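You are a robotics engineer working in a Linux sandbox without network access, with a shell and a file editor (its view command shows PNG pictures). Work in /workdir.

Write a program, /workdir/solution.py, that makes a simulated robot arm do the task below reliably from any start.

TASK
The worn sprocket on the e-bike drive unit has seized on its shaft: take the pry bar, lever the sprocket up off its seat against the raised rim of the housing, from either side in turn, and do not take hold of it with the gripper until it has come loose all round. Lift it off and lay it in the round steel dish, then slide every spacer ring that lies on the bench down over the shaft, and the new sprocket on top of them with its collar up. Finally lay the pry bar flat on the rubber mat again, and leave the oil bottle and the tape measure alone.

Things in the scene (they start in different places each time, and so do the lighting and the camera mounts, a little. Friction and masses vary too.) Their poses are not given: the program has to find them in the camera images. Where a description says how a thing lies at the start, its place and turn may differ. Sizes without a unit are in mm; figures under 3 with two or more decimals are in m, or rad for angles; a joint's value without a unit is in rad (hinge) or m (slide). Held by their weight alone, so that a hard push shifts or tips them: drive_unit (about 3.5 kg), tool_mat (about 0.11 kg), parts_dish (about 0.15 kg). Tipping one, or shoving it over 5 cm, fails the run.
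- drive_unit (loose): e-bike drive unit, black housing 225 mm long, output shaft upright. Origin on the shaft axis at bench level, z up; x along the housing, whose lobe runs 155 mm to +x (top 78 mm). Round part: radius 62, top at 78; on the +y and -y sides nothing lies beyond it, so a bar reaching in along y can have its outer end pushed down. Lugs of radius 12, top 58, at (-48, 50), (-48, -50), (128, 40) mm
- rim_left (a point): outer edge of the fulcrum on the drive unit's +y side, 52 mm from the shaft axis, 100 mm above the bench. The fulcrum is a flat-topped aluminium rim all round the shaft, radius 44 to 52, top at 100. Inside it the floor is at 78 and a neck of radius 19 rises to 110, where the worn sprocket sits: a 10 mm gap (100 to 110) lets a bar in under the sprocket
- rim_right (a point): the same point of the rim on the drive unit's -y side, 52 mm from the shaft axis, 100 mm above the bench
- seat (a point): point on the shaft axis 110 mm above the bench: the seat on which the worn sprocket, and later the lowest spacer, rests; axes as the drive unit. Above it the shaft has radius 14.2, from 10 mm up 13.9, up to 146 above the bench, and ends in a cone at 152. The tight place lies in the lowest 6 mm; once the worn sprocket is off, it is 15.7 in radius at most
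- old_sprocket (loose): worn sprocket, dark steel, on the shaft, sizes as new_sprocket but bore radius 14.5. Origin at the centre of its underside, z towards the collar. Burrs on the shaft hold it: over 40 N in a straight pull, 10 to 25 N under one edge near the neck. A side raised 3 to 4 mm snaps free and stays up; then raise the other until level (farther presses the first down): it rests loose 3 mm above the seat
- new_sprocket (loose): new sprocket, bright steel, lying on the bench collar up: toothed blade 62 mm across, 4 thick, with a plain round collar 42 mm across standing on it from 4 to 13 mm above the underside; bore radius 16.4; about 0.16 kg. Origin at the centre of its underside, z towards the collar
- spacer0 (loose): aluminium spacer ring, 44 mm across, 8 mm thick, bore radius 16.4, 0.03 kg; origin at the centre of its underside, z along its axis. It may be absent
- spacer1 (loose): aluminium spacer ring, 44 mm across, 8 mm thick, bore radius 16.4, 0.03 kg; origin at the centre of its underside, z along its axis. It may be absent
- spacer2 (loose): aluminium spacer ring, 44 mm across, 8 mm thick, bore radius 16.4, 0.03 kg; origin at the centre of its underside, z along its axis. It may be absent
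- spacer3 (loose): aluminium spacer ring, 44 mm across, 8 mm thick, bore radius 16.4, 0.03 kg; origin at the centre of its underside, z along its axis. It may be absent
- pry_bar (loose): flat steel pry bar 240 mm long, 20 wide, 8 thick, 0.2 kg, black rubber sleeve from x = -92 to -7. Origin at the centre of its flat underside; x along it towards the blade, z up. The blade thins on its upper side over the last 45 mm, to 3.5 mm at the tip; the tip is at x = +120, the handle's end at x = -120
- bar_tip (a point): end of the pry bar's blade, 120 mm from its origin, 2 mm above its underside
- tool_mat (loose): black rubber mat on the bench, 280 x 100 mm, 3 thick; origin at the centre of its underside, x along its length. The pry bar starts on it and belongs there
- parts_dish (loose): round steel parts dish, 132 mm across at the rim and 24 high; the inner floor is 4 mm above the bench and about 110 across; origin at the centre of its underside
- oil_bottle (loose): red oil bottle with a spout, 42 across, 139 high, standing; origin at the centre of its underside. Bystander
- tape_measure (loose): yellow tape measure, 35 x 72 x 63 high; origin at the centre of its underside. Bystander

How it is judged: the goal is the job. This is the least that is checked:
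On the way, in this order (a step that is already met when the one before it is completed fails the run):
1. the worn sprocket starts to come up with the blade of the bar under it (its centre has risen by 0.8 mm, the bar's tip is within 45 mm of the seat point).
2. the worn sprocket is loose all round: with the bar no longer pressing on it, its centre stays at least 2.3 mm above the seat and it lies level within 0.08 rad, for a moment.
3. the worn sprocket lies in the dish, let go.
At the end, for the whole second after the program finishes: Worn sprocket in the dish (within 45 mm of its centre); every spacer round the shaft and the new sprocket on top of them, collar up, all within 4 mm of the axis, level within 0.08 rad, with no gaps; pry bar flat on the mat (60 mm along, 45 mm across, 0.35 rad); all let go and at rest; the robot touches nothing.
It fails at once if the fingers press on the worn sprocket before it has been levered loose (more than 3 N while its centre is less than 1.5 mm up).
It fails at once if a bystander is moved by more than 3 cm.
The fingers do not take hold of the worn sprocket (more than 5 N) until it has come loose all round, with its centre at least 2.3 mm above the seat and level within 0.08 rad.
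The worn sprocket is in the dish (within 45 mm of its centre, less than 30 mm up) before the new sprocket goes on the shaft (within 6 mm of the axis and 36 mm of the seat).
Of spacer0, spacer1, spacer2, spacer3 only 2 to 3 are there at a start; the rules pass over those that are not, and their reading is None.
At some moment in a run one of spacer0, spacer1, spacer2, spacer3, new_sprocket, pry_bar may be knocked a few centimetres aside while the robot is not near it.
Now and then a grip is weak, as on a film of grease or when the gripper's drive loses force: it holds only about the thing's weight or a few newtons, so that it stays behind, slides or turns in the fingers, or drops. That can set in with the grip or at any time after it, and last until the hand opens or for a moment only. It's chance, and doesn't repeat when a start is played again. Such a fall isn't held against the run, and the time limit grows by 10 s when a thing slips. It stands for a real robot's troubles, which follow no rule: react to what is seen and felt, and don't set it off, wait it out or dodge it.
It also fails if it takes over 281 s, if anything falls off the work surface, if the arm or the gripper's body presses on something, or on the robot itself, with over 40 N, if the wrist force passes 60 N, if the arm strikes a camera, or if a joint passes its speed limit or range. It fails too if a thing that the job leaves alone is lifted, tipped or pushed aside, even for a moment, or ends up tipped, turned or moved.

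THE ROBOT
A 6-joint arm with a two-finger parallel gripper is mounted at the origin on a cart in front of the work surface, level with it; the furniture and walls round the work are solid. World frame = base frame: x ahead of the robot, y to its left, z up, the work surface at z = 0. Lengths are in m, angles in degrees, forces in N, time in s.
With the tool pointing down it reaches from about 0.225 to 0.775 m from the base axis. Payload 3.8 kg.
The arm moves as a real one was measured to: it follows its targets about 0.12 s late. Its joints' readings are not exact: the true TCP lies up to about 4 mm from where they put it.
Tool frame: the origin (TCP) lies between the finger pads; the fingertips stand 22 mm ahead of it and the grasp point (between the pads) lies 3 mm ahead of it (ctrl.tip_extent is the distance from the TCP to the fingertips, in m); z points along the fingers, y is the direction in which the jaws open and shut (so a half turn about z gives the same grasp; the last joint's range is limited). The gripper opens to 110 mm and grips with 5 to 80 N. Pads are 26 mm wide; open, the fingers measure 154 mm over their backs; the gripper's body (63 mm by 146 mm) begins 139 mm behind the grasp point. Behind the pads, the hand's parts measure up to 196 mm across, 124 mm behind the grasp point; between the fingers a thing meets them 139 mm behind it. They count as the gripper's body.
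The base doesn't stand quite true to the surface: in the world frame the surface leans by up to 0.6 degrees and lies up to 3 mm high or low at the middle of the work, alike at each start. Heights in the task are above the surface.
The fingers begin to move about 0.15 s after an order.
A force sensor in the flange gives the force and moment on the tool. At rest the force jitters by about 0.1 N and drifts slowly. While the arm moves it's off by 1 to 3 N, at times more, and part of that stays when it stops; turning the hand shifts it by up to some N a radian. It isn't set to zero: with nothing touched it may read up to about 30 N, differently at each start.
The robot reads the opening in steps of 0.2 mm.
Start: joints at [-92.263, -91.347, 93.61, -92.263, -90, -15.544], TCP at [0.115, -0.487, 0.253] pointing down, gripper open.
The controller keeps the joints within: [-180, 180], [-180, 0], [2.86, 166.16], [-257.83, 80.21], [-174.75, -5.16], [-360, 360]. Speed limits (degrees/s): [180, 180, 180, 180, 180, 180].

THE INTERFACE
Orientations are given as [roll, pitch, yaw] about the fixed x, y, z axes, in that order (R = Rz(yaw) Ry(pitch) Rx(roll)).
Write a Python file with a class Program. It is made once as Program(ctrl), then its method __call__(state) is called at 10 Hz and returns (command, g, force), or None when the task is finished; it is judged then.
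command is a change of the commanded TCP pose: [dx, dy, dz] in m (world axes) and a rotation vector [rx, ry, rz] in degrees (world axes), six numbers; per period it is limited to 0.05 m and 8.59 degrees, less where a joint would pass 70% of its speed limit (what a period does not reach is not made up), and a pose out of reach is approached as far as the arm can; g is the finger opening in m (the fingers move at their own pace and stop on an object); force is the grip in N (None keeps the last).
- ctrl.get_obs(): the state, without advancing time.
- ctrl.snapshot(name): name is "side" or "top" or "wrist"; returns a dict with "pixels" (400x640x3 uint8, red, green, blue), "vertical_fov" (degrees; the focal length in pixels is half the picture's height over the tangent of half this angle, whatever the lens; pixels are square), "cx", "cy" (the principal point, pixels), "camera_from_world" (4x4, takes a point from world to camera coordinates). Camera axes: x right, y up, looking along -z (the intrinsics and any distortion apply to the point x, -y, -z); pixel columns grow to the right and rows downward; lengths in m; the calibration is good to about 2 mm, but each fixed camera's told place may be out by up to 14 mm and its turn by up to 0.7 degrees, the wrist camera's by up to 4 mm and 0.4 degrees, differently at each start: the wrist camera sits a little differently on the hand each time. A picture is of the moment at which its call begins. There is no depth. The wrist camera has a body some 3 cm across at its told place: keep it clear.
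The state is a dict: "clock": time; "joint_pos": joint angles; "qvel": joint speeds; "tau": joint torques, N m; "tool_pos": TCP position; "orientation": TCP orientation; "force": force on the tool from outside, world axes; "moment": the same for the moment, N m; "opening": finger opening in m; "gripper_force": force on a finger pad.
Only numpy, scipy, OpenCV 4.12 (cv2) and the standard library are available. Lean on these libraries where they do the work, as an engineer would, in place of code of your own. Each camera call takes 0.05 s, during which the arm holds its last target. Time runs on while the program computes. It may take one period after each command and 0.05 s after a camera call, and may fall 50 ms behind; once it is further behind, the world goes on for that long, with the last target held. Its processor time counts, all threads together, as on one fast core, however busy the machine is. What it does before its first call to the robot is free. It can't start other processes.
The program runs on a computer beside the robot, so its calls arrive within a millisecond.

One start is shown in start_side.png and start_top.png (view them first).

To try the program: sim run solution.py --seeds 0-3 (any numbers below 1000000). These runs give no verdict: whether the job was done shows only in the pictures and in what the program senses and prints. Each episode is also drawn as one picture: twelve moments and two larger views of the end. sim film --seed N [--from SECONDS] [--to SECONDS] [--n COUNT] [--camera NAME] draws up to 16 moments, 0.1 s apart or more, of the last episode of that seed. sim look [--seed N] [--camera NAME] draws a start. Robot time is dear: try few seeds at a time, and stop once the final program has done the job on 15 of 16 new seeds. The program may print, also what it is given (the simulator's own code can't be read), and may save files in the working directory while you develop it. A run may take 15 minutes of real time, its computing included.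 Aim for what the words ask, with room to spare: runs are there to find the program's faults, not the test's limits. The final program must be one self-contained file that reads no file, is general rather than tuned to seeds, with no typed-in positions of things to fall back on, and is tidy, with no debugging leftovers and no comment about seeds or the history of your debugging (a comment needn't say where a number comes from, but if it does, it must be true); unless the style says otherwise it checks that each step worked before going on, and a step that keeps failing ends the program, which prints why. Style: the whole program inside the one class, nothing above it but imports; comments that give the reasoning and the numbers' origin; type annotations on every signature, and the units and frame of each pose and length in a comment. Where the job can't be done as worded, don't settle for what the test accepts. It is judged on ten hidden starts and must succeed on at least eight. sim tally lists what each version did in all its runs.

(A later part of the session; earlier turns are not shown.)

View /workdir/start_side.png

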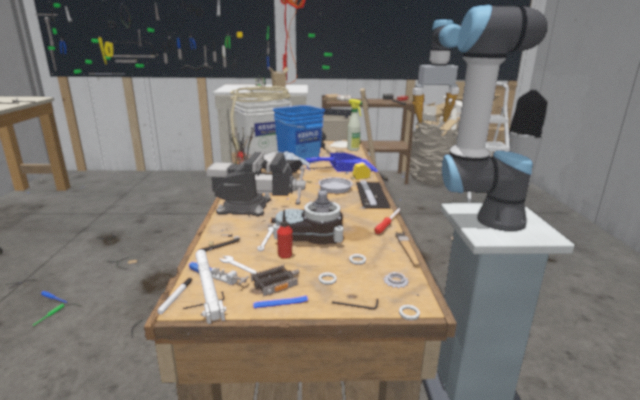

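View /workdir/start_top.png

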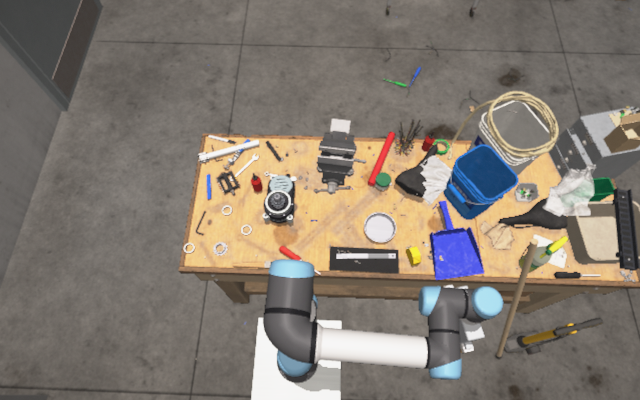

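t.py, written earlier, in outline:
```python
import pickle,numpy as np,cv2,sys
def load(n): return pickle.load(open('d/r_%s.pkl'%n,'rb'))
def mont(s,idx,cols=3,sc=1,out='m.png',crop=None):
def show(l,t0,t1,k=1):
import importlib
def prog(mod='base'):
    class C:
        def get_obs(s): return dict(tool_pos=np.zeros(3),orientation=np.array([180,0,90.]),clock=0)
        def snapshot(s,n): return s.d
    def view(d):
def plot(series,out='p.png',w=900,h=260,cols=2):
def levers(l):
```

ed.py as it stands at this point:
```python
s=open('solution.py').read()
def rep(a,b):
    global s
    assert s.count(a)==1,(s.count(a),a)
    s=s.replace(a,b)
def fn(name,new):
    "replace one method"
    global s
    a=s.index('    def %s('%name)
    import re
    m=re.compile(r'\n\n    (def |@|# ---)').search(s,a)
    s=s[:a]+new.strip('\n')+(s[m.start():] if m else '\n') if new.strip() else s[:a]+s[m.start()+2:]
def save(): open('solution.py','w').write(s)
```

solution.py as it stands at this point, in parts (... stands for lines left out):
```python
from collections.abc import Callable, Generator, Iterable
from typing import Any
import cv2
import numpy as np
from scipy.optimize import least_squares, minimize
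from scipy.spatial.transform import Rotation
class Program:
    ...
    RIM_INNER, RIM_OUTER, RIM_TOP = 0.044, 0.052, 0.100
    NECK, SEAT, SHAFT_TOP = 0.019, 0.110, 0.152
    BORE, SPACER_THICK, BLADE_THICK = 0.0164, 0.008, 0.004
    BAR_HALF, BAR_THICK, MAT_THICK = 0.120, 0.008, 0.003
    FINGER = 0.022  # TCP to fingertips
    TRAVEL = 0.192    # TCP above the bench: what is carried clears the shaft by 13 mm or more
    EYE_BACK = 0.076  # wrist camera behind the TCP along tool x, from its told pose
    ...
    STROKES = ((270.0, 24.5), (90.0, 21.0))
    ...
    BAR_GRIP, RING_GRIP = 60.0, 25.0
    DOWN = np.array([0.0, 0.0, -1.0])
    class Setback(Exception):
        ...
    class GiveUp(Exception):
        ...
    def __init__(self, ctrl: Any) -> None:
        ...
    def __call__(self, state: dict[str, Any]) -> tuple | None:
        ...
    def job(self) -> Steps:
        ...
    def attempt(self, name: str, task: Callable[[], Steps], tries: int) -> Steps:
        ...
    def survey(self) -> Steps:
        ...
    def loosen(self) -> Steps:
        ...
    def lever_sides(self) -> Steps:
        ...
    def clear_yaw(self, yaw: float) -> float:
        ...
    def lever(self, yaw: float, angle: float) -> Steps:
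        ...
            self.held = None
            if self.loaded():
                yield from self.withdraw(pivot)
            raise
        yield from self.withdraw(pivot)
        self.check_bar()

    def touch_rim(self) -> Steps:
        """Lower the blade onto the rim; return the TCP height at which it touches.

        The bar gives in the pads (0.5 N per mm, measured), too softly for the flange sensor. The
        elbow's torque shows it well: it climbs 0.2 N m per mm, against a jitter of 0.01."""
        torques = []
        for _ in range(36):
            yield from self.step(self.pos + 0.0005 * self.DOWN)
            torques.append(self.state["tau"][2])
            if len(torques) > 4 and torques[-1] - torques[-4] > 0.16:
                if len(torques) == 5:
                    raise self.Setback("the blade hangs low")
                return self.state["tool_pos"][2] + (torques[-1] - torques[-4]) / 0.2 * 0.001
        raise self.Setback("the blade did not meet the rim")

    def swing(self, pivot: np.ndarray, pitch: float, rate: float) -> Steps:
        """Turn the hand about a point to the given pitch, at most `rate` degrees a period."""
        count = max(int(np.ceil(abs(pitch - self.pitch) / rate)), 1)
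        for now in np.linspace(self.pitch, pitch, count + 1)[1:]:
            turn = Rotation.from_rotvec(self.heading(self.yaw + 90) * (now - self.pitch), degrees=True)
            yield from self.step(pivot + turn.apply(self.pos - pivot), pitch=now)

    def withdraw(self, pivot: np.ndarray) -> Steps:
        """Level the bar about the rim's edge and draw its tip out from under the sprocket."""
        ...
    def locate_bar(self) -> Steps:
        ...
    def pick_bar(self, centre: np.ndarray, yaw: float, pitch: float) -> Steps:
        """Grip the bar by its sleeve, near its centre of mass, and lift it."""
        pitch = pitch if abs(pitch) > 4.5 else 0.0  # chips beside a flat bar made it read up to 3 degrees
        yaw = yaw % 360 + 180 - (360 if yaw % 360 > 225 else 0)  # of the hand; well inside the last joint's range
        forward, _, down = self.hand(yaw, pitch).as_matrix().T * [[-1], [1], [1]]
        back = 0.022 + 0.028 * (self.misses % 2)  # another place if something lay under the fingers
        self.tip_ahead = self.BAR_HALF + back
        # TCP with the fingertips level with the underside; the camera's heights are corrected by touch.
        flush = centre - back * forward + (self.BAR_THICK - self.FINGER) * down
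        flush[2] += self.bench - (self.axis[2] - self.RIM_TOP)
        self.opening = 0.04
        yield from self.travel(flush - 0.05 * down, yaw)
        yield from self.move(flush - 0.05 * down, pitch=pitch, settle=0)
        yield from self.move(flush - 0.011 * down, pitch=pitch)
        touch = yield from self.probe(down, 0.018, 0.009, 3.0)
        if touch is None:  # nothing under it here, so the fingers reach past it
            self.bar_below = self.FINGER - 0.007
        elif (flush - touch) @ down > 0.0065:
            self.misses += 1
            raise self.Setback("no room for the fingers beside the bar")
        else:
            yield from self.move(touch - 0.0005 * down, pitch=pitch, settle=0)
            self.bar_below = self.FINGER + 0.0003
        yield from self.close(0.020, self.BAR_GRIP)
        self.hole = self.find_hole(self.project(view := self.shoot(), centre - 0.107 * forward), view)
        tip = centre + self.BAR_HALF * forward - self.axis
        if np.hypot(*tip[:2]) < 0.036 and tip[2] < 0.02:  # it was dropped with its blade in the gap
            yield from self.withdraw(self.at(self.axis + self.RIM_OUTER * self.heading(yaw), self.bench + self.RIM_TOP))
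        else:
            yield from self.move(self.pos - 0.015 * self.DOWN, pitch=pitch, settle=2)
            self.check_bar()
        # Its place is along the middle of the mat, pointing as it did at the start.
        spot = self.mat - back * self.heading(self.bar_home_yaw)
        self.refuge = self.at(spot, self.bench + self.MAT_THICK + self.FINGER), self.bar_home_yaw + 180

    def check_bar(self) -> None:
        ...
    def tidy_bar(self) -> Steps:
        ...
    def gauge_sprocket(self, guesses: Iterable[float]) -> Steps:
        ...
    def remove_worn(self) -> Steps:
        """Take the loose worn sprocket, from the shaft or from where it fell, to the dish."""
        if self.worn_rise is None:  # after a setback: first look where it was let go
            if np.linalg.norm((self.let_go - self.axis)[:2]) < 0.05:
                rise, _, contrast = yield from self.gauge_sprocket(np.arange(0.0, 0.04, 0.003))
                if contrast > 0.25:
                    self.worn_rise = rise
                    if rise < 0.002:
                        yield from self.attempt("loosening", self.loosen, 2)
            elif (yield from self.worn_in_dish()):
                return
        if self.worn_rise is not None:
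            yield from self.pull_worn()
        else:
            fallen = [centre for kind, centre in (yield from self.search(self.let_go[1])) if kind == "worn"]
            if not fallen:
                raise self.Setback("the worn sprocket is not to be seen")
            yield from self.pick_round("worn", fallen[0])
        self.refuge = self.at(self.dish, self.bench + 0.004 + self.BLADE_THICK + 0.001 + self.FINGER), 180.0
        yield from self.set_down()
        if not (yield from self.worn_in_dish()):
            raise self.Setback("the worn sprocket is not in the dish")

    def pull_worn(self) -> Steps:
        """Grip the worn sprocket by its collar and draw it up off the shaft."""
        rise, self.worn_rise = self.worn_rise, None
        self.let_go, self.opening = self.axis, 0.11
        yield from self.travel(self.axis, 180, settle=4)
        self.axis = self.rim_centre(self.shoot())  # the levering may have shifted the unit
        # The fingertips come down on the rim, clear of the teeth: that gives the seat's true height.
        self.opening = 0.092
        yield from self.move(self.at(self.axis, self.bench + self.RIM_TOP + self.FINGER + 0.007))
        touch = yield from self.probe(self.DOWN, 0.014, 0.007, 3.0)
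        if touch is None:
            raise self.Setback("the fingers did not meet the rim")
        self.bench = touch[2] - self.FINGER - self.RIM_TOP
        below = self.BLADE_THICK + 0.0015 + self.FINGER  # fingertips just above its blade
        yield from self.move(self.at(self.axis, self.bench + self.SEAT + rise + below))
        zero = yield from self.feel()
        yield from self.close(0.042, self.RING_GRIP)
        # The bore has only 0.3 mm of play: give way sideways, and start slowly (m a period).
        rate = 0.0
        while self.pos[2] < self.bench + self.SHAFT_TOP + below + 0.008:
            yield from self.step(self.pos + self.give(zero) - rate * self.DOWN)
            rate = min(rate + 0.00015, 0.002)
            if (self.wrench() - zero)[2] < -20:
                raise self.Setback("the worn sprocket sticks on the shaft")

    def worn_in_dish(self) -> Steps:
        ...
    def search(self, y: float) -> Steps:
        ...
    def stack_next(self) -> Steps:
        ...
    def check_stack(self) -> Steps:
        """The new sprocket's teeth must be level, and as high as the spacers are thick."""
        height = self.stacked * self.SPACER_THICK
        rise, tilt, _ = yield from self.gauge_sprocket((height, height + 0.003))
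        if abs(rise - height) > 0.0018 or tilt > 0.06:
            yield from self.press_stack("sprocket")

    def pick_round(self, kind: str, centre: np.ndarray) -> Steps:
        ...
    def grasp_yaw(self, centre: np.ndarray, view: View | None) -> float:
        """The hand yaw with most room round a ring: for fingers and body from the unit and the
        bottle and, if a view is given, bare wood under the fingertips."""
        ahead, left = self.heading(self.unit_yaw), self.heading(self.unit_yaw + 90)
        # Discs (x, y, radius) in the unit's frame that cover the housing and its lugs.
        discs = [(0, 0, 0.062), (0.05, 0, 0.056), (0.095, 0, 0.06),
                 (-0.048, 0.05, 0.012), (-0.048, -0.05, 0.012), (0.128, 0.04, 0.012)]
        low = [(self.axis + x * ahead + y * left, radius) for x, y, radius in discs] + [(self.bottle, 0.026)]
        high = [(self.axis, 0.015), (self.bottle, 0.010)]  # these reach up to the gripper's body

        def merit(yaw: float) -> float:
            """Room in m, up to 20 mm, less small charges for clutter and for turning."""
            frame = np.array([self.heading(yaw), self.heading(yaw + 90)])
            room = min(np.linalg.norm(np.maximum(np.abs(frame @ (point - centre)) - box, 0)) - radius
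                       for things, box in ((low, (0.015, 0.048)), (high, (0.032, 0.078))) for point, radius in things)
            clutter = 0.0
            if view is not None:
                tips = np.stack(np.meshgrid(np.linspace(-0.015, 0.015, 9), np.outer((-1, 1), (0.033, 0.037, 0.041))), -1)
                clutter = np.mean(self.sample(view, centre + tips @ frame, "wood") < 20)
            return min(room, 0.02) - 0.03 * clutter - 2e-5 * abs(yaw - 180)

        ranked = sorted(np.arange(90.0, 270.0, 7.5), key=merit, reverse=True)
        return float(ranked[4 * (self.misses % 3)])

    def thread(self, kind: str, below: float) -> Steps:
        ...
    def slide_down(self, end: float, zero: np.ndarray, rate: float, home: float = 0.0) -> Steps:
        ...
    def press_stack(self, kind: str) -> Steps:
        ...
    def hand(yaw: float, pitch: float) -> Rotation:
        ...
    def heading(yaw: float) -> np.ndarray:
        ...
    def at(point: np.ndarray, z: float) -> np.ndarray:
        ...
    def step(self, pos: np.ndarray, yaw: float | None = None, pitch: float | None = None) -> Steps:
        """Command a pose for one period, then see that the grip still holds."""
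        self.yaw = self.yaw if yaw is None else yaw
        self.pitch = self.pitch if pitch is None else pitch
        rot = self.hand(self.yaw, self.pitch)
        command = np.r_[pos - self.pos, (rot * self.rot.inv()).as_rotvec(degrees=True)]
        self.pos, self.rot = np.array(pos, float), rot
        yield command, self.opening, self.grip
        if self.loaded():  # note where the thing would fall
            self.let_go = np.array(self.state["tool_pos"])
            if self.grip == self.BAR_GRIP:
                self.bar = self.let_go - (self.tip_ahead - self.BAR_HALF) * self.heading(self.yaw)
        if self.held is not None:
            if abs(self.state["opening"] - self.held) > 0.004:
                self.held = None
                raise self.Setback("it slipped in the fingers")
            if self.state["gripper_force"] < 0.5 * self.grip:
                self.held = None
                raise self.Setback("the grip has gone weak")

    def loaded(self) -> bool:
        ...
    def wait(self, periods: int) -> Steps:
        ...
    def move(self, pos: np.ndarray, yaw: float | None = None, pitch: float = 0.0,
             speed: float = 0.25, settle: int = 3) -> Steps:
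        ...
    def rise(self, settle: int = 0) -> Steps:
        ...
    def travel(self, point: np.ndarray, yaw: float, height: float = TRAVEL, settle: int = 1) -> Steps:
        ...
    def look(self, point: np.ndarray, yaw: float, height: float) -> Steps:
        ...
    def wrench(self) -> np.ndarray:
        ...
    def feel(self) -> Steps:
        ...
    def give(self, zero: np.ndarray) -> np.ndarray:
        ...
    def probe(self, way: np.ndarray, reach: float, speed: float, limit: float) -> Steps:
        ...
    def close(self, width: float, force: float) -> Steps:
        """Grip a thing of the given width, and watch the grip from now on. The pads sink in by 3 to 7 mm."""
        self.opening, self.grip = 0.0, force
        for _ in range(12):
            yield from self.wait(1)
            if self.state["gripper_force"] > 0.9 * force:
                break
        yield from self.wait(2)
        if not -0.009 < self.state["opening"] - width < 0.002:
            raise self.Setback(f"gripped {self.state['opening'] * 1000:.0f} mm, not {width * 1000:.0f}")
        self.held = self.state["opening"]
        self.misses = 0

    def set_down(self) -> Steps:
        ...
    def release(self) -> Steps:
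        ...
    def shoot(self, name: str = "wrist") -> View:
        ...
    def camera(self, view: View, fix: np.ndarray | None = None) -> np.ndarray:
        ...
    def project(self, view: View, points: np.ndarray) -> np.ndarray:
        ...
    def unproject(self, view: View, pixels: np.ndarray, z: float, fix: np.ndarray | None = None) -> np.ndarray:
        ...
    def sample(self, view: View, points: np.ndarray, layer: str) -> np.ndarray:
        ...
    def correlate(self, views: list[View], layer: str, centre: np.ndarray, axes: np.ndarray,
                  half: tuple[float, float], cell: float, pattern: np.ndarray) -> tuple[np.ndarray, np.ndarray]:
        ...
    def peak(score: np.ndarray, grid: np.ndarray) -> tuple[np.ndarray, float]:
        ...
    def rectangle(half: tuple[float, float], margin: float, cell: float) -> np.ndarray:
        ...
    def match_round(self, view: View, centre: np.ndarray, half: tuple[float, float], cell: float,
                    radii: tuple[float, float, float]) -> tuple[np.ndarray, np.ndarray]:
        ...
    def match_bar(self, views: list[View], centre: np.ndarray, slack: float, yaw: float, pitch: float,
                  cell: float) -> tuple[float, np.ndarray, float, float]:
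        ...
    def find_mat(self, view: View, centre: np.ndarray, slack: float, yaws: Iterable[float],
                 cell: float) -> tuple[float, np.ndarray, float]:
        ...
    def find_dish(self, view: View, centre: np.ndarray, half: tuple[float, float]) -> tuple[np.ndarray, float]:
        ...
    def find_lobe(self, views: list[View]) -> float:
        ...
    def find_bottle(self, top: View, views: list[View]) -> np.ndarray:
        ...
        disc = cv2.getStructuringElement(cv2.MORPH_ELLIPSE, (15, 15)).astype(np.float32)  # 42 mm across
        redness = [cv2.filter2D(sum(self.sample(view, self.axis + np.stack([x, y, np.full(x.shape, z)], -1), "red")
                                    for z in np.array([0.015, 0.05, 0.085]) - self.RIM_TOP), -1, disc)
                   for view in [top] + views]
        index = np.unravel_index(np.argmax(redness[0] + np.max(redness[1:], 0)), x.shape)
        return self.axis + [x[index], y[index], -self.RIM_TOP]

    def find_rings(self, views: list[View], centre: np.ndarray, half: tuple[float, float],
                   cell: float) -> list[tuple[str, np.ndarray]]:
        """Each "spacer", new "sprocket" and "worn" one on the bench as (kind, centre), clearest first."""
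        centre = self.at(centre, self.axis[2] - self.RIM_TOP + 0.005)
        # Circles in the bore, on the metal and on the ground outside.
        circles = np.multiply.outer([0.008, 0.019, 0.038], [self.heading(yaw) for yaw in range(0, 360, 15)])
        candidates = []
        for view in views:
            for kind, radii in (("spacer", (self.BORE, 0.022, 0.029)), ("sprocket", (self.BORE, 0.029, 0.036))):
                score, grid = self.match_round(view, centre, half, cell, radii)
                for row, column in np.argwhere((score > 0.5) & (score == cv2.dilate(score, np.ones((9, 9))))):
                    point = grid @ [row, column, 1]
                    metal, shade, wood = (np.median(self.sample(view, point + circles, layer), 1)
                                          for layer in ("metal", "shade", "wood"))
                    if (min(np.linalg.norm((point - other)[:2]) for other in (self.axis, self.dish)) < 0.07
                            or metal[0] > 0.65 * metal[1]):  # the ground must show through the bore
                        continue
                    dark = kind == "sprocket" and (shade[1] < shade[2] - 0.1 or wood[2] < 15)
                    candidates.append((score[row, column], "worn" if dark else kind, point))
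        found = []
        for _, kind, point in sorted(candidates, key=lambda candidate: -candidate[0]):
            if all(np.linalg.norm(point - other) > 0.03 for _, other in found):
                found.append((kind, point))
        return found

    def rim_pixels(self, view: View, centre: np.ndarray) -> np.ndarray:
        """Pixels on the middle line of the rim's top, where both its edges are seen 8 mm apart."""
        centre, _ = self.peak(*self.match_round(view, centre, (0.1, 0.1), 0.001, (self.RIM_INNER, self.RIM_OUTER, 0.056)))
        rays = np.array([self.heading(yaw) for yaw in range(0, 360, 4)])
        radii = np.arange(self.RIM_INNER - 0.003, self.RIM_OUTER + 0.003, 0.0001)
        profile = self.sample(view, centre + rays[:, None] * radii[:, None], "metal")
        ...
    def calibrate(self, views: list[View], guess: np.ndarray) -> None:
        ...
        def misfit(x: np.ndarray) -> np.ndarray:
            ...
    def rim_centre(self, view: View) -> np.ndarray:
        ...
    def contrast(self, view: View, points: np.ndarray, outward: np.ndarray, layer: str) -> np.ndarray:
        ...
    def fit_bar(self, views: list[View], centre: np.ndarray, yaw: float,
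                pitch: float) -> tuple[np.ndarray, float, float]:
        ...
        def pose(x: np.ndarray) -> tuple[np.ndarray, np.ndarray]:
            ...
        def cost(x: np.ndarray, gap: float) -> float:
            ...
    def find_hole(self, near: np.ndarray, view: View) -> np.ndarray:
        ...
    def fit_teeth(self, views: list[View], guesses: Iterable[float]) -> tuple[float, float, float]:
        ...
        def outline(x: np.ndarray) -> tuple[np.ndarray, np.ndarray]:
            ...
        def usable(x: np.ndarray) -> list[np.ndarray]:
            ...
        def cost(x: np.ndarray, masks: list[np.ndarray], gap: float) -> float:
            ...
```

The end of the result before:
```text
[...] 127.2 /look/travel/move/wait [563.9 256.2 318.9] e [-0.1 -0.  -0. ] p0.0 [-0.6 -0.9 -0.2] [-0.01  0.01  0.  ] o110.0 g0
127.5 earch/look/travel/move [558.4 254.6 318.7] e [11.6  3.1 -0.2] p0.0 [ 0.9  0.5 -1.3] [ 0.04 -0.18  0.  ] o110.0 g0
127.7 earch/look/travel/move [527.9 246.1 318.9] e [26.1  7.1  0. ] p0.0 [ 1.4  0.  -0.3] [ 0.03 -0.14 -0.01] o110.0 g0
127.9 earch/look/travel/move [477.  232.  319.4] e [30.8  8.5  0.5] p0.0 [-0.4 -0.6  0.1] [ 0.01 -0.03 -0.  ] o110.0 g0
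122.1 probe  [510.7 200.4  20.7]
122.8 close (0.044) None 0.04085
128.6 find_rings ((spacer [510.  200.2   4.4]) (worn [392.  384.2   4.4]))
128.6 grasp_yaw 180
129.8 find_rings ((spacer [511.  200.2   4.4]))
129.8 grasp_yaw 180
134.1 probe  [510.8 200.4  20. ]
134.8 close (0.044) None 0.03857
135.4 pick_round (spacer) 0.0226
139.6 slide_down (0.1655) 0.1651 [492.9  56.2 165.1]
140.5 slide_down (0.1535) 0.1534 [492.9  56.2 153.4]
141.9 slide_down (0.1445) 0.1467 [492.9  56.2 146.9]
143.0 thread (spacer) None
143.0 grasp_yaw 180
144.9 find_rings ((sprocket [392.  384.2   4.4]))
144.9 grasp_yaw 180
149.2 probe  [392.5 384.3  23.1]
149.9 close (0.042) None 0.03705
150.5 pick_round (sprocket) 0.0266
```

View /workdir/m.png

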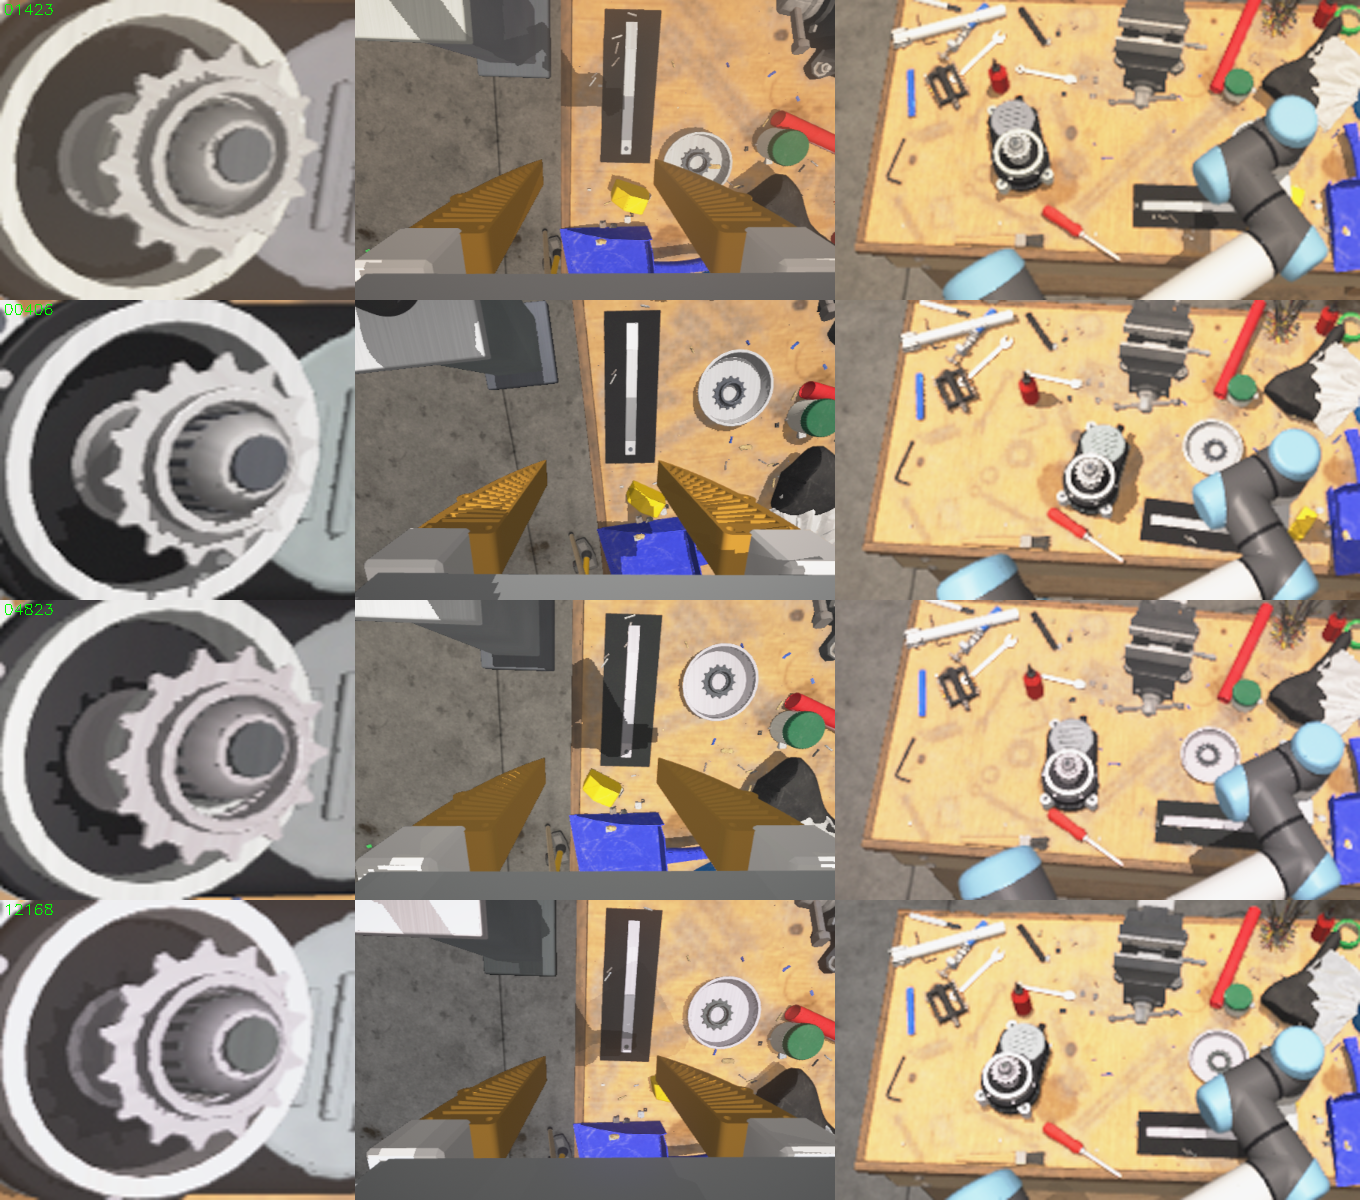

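```bash
cd /workdir; cat > off2.py <<'E'
from t import *
p,view=prog('solution')
circles = np.multiply.outer([0.008, 0.019,.024, 0.038], [p.heading(yaw) for yaw in range(0, 360, 15)])
for n in sys.argv[1:]:
    l,s=load(n)
    for i,d in enumerate(s):
        if 'search' in d['tag']:
            v=view(d); p.axis=d['axis']; p.dish=np.array([9,9,0])
            for k,pt in p.find_rings([v],np.array([.55,.25,0]),(.29,.45),.002):
                if k!='spacer': sh=np.median(p.sample(v,pt+circles,'shade'),1); print(n,i,k,pt[:2],sh-sh[3],np.median(p.sample(v,pt+circles,'wood'),1), np.percentile(p.sample(v,pt+circles,'shade'),80,axis=1)-np.median(v['shade'][v['wood']>50]))
        if 'in_dish' in d['tag']:
            v=view(d); p.axis=d['axis']; c=np.linalg.inv(v['told'])[:3,3]; c[2]=.008; pt,sc=p.peak(*(lambda a,b:(-a,b))(*p.match_round(v,c,(.07,.07),.002,(.0145,.029,.038))))
            print(n,'OLD',round(sc,2),np.percentile(p.sample(v,pt+circles,'shade'),80,axis=1)-np.median(v['shade'][v['wood']>50]))
E
python3 off2.py 01423 00406 04823 12168 05397;  python3 -c "
from t import *
l,s=load('04823'); show(l,170.3,172.3)"
```

```text
01423 OLD 0.74 [ 0.26  -0.228 -0.211  0.267]
01423 20 sprocket [0.438 0.264] [0.075 0.073 0.177 0.   ] [62.911  6.583  7.694 60.021] [-0.373 -0.33  -0.265 -0.405]
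01423 21 worn [0.438 0.264] [-0.313 -0.3   -0.198  0.   ] [68.788 15.217 14.978 87.403] [-0.322 -0.032  0.221  0.055]
01423 22 sprocket [0.438 0.266] [0.035 0.151 0.2   0.   ] [106.753  18.941  17.347 102.709] [0.124 0.275 0.293 0.097]
01423 26 sprocket [0.438 0.264] [0.074 0.066 0.176 0.   ] [62.647  6.479  7.67  59.759] [-0.376 -0.359 -0.27  -0.415]
01423 27 worn [0.438 0.264] [-0.313 -0.299 -0.2    0.   ] [68.78  14.967 15.207 87.07 ] [-0.326 -0.03   0.218  0.056]
01423 28 sprocket [0.438 0.266] [0.035 0.152 0.2   0.   ] [106.977  18.87   17.928 102.678] [0.123 0.275 0.293 0.096]
00406 OLD 0.91 [ 0.314 -0.338 -0.332  0.325]
00406 21 sprocket [0.476 0.182] [0.019 0.081 0.211 0.   ] [107.052   4.514   5.954  98.218] [0.074 0.241 0.277 0.056]
00406 22 sprocket [0.478 0.182] [0.013 0.24  0.243 0.   ] [107.863   4.417   4.016 100.341] [0.112 0.346 0.346 0.101]
00406 26 sprocket [0.476 0.182] [0.019 0.081 0.211 0.   ] [107.      4.557   5.938  98.214] [0.074 0.239 0.276 0.056]
00406 27 sprocket [0.478 0.182] [0.011 0.241 0.244 0.   ] [107.691   4.265   4.047 100.222] [0.11  0.343 0.345 0.098]
04823 OLD 0.6 [ 0.379 -0.291 -0.267  0.371]
04823 21 worn [0.392 0.384] [-0.034 -0.507  0.242  0.   ] [83.106  5.476  7.171 90.719] [ 0.016 -0.319  0.264  0.059]
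04823 22 worn [0.392 0.384] [-0.077 -0.148  0.229  0.   ] [85.185  4.098  4.313 98.571] [0.039 0.261 0.32  0.096]
04823 27 worn [0.392 0.384] [-0.033 -0.506  0.242  0.   ] [82.892  5.629  7.171 91.137] [ 0.016 -0.323  0.265  0.06 ]
04823 28 worn [0.392 0.384] [-0.077 -0.183  0.229  0.   ] [85.123  4.097  4.291 98.754] [0.037 0.26  0.319 0.096]
12168 OLD 0.9 [ 0.257 -0.394 -0.392  0.284]
12168 21 worn [0.406 0.338] [-0.002 -0.312  0.203  0.   ] [93.836  6.066  1.856 98.041] [ 0.105 -0.071  0.285  0.078]
12168 22 sprocket [0.406 0.34 ] [0.005 0.213 0.238 0.   ] [95.527  1.04   0.697 88.492] [0.101 0.301 0.32  0.104]
12168 26 worn [0.406 0.338] [-0.001 -0.309  0.204  0.   ] [93.866  6.34   1.751 98.369] [ 0.104 -0.071  0.285  0.079]
12168 27 sprocket [0.406 0.34 ] [0.006 0.215 0.238 0.   ] [95.803  0.87   0.697 88.633] [0.098 0.301 0.32  0.102]
05397 OLD 0.83 [ 0.434 -0.303 -0.243  0.427]
05397 20 sprocket [0.66  0.242] [-0.016  0.141  0.294  0.   ] [89.675  0.     0.    87.667] [0.07  0.307 0.388 0.088]
05397 21 worn [0.66  0.242] [-0.518 -0.321 -0.29   0.   ] [44.037  0.     0.    77.076] [-0.491  0.131  0.328  0.06 ]
05397 25 worn [0.66  0.242] [-0.519 -0.315 -0.295  0.   ] [44.006  0.     0.    77.141] [-0.492  0.132  0.331  0.062]
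05397 26 sprocket [0.66  0.242] [-0.013  0.133  0.296  0.   ] [90.039  0.     0.    87.418] [0.067 0.303 0.386 0.085]
170.3 idy_bar/pick_bar/probe [ 404.2 -220.    26.6] e [-0. -0.  1.] p0.0 [0. 0. 0.] [0. 0. 0.] o40.1 g0
170.4 idy_bar/pick_bar/probe [ 404.2 -220.    25.7] e [-0. -0.  1.] p0.0 [-0.3  0.6  1.3] [ 0.02  0.01 -0.  ] o40.1 g0
170.5 idy_bar/pick_bar/probe [ 404.3 -220.1   24.9] e [ 0.1 -0.1  1.1] p0.0 [-0.8  1.   4.8] [0.21 0.2  0.  ] o40.1 g2
170.6 idy_bar/pick_bar/probe [ 404.3 -220.1   24.5] e [ 0.1 -0.1 -0.4] p0.0 [-1.   1.3  6.7] [0.31 0.3  0.01] o40.1 g3
170.7 tidy_bar/pick_bar/move [ 404.3 -220.1   25. ] e [ 0.1 -0.1 -0.2] p0.0 [-0.5  1.   4.4] [ 0.27  0.26 -0.01] o40.1 g2
170.8 tidy_bar/pick_bar/move [ 404.3 -220.1   25.3] e [ 0.  -0.  -0.2] p0.0 [-0.4  0.8  3. ] [0.21 0.18 0.01] o40.1 g1
170.9 ar/pick_bar/close/wait [ 404.3 -220.1   25.4] e [ 0. -0.  0.] p0.0 [-0.4  0.7  2. ] [0.17 0.13 0.01] o40.1 g1
171.0 ar/pick_bar/close/wait [ 404.3 -220.1   25.5] e [ 0. -0.  0.] p0.0 [0.3 0.3 1.9] [ 0.01 -0.01  0.01] o31.0 g1
171.1 ar/pick_bar/close/wait [ 404.3 -220.2   25.5] e [-0.  -0.1  0.1] p0.0 [0.  0.2 2. ] [0.02 0.14 0.01] o12.5 g60
171.2 ar/pick_bar/close/wait [ 404.3 -220.2   25.6] e [ 0.  -0.1  0.1] p0.0 [-0.1  0.3  1.8] [0.01 0.14 0.01] o12.3 g60
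171.3 ar/pick_bar/close/wait [ 404.3 -220.2   25.5] e [-0.  -0.1  0.1] p0.0 [-0.2 -0.3  1.9] [0.02 0.14 0.  ] o12.3 g60
171.5 tidy_bar/pick_bar/move [ 404.2 -220.1   25.8] e [-0.1  0.  -1.8] p0.0 [ 0.2  0.  -1.6] [-0.1  -0.08 -0.01] o12.3 g60
171.6 tidy_bar/pick_bar/move [ 404.1 -220.    27.9] e [-0.2  0.1 -5.1] p0.0 [-0.7  0.6 -2. ] [-0.03  0.   -0.  ] o12.3 g60
171.7 tidy_bar/pick_bar/move [ 404.1 -219.9   32.3] e [-0.2  0.2 -5.9] p0.0 [-0.7  0.3 -2.4] [-0.05 -0.01 -0.  ] o12.3 g60
171.8 tidy_bar/pick_bar/move [ 404.2 -220.1   37. ] e [-0.1  0.  -3.4] p0.0 [-0.3  0.6 -2. ] [-0.04 -0.01  0.01] o12.3 g60
171.9 bar/pick_bar/move/wait [ 404.2 -220.1   39.6] e [-0.   0.  -0.9] p0.0 [ 0.2  0.5 -1.9] [-0.03 -0.02  0.01] o12.3 g60
172.0 bar/pick_bar/move/wait [ 404.2 -220.    40.2] e [-0.1  0.1 -0.3] p0.0 [-0.2  0.5 -2.1] [-0.04 -0.   -0.  ] o12.3 g60
172.1 _down/travel/rise/move [ 404.  -219.9   41. ] e [-0.2  0.2 -4. ] p0.0 [-0.4  0.7 -2.5] [-0.03  0.01  0.  ] o12.3 g60
172.2 _down/travel/rise/move [ 403.9 -219.8   45.9] e [ -0.3   0.3 -12.2] p0.0 [-0.4  0.7 -3.8] [-0.02  0.01  0.  ] o12.3 g60
```

```bash
cd /workdir; python3 - <<'E'
from ed import *
fn('touch_rim','''
    def touch_rim(self) -> Steps:
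        """Lower the blade onto the rim; return the TCP height at which it touches.

        The bar gives in the pads (at most 0.5 N per mm, measured), too softly for the flange sensor.
        The elbow's torque shows it well: it jitters by 0.01 N m, drifts by as much per mm of descent,
        and climbs by up to 0.2 N m per mm once the blade is down."""
        yield from self.step(self.pos + 0.0005 * self.DOWN)  # starting off jolts the torque
        heights, torques = [], []
        for _ in range(36):
            yield from self.step(self.pos + 0.0005 * self.DOWN)
            heights, torques = heights[-6:] + [self.state["tool_pos"][2]], torques[-6:] + [self.state["tau"][2]]
            climb = np.array(torques) - min(torques)
            if climb[-1] > 0.18:
                if len(torques) < 4:
                    raise self.Setback("the blade hangs low")
                return heights[np.flatnonzero(climb < 0.06)[-1]]
        raise self.Setback("the blade did not meet the rim")
''')
rep('''        elif (flush - touch) @ down > 0.0065:
            self.misses += 1
            raise self.Setback("no room for the fingers beside the bar")
        else:
''','''        else:
            if self.strokes and pitch == 0:  # the first touch of anything: it corrects the camera's heights
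                self.bench += touch[2] - flush[2]
''')
rep("yield from self.move(flush - 0.011 * down, pitch=pitch)\n        touch = yield from self.probe(down, 0.018, 0.009, 3.0)","yield from self.move(flush - 0.012 * down, pitch=pitch)\n        touch = yield from self.probe(down, 0.018, 0.008, 3.0)")
rep("self.bar_below = self.FINGER - 0.007","self.bar_below = self.FINGER - 0.006")
rep("yield from self.move(self.at(self.axis, self.bench + self.RIM_TOP + self.FINGER + 0.007))\n        touch = yield from self.probe(self.DOWN, 0.014, 0.007, 3.0)","yield from self.move(self.at(self.axis, self.bench + self.RIM_TOP + self.FINGER + 0.006))\n        touch = yield from self.probe(self.DOWN, 0.016, 0.007, 3.0)")
rep('''        if not -0.009 < self.state["opening"] - width < 0.002:
''','''        if not -0.011 < self.state["opening"] - width < 0.002:
            self.misses += 1
''')
rep("sink in by 3 to 7 mm","sink in by 3 to 8 mm")
rep("        return float(ranked[4 * (self.misses % 3)])","""        good = [yaw for yaw in ranked if merit(yaw) > merit(ranked[0]) - 0.012]
        return float(good[5 * self.misses % len(good)])  # another one after a miss""")
rep('''            if abs(self.state["opening"] - self.held) > 0.004:
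                self.held = None
                raise self.Setback("it slipped in the fingers")
            if self.state["gripper_force"] < 0.5 * self.grip:
''','''            if abs(self.state["opening"] - self.held) > 0.004:
                self.held = None
                yield from self.wait(2)  # the fingers shut if it is gone
                raise self.Setback("it slipped in the fingers" if self.loaded() else "it slipped out")
            # A weak grip is no use for levering or lifting off. A ring that is already under way is
            # carried on, since where it is going is as near as anywhere to put it down.
            if self.state["gripper_force"] < 0.5 * self.grip and (self.refuge is None or self.grip == self.BAR_GRIP):
''')
rep('''        if abs(rise - height) > 0.0018 or tilt > 0.06:
''','''        # Its bright flanks are seen along with its top, so in trials it read up to 1.5 mm low.
        if not -0.003 < rise - height < 0.001 or tilt > 0.06:
''')
fn('find_rings','''
    def find_rings(self, views: list[View], centre: np.ndarray, half: tuple[float, float],
                   cell: float) -> list[tuple[str, np.ndarray]]:
        """Each "spacer", new "sprocket" and "worn" one on the bench as (kind, centre), clearest first."""
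        centre = self.at(centre, self.axis[2] - self.RIM_TOP + 0.005)
        # Circles in the bore, on the ring or collar, and on a sprocket's blade.
        circles = np.multiply.outer([0.008, 0.019, 0.024], [self.heading(yaw) for yaw in range(0, 360, 15)])
        candidates = []
        for view in views:
            for kind, radii in (("spacer", (self.BORE, 0.022, 0.029)), ("sprocket", (self.BORE, 0.029, 0.036))):
                score, grid = self.match_round(view, centre, half, cell, radii)
                for row, column in np.argwhere((score > 0.5) & (score == cv2.dilate(score, np.ones((9, 9))))):
                    point = grid @ [row, column, 1]
                    bore, *body = np.median(self.sample(view, point + circles, "metal"), 1)
                    apart = min(np.linalg.norm((point - other)[:2]) for other in (self.axis, self.dish))
                    if apart > 0.07 and bore < 0.65 * max(body):  # the ground shows through the bore
                        candidates.append((score[row, column], kind, point))
        found = []
        for _, kind, point in sorted(candidates, key=lambda candidate: -candidate[0]):
            if all(np.linalg.norm(point - other) > 0.03 for _, other in found):
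                # In the light the new blade measured 25% brighter than the wood, the worn one 20% darker.
                dark = all(np.percentile(self.sample(view, point + circles, "shade")[2], 80)
                           < np.median(view["shade"][view["wood"] > 50]) for view in views)
                found.append(("worn" if kind == "sprocket" and dark else kind, point))
        return found
''')
rep('yield from self.pick_round("worn", fallen[0])','yield from self.pick_round("worn", min(fallen, key=lambda point: np.linalg.norm(point - self.let_go)))')
save()
E
cat > inject.py <<'E'

_Q=Program
class Program(_Q):
    "drops the part by opening the fingers for a moment, hidden from the program"
    def __call__(s,st):
        if not hasattr(s,'plan_'): s.plan_=list(PLANS[int(abs(st['force'][0])*1000)]); s.k_=0; s.n_=0
        if s.k_>0: st=dict(st,opening=s.o_,gripper_force=s.grip)
        r=_Q.__call__(s,st)
        if r is None: return r
        if s.k_>0: s.k_-=1; return (r[0],s.o_+.014 if s.k_>2 else r[1],r[2])
        if s.plan_ and s.held is not None and eval(s.plan_[0],dict(s=s,t=s.tag,np=np,r=np.linalg.norm((s.pos-s.axis)[:2]),z=s.pos[2],o=st['opening'])):
            print('INJECT %.1f'%st['clock'],s.plan_.pop(0)); s.k_=5; s.o_=st['opening']; return (r[0],s.o_+.014,r[2])
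        return r
E
cat > plans.py <<'E'
PLANS={5397:["'lever/swing' in t and s.pitch>15","'set_down/travel' in t and 'remove_worn' in t and r>.13","'thread/travel' in t and z>.18"],
1423:["'touch_rim' in t","'pull_worn' in t and z>.165","'thread/slide_down' in t and z<.16"],
406:["'lever/travel' in t and len(s.strokes)==1 and r<.08","'thread/travel' in t and r<.09 and z>.18"],
4823:["'lever/swing' in t and len(s.strokes)==1 and s.pitch>20","'thread/move' in t","'thread/travel' in t and z>.18 and s.stacked==3"]}
E
cat solution.py harness.py plans.py inject.py > dev.py; time sim run dev.py --seeds 0-3
```

```text
seed 0: ran (208.06 s, 1.61 s of it while the program computed)
  peaks (forces smoothed over 0.04 s; joint_speed as a share of its limit): {'wrist_N': 20.31, 'joint_speed': 0.6}
  printed:
    log d/r_05397.pkl
    INJECT 33.9 'lever/swing' in t and s.pitch>15
    35 s, levering: it slipped out
    INJECT 97.7 'set_down/travel' in t and 'remove_worn' in t and r>.13
    99 s, worn sprocket: it slipped out
    INJECT 132.9 'thread/travel' in t and z>.18
    134 s, stacking: it slipped out
    Done: 3 spacers and the new sprocket are on the shaft.
seed 1: ran (192.14 s, 1.69 s of it while the program computed)
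  peaks (forces smoothed over 0.04 s; joint_speed as a share of its limit): {'wrist_N': 23.06, 'joint_speed': 0.63}
  printed:
    log d/r_01423.pkl
    INJECT 26.6 'touch_rim' in t
    28 s, levering: the blade hangs low
    INJECT 89.5 'pull_worn' in t and z>.165
    90 s, worn sprocket: it slipped out
    INJECT 130.0 'thread/slide_down' in t and z<.16
    131 s, spacer over the shaft: it slipped in the fingers
    Done: 3 spacers and the new sprocket are on the shaft.
seed 2: ran (195.66 s, 1.96 s of it while the program computed)
  peaks (forces smoothed over 0.04 s; joint_speed as a share of its limit): {'wrist_N': 24.38, 'joint_speed': 0.59}
  printed:
    log d/r_00406.pkl
    INJECT 37.6 'lever/travel' in t and len(s.strokes)==1 and r<.08
    38 s, levering: it slipped out
    INJECT 105.2 'thread/travel' in t and r<.09 and z>.18
    106 s, spacer over the shaft: it slipped out
    114 s, stacking: the spacer is not on the shaft
    Done: 2 spacers and the new sprocket are on the shaft.
seed 3: ran (194.76 s, 1.66 s of it while the program computed)
  peaks (forces smoothed over 0.04 s; joint_speed as a share of its limit): {'wrist_N': 18.58, 'joint_speed': 0.59}
  printed:
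    log d/r_04823.pkl
    INJECT 49.8 'lever/swing' in t and len(s.strokes)==1 and s.pitch>20
    51 s, levering: it slipped out
    INJECT 118.7 'thread/move' in t
    119 s, spacer over the shaft: it slipped out
    INJECT 163.9 'thread/travel' in t and z>.18 and s.stacked==3
    165 s, stacking: it slipped out
    Done: 3 spacers and the new sprocket are on the shaft.
seed 0 drawn, picture: /workdir/pics/film_17_0.png
seed 1 drawn, picture: /workdir/pics/film_17_1.png
seed 2 drawn, picture: /workdir/pics/film_17_2.png
seed 3 drawn, picture: /workdir/pics/film_17_3.png
4 run

real	9m2.912s
user	0m0.023s
sys	0m0.008s
```

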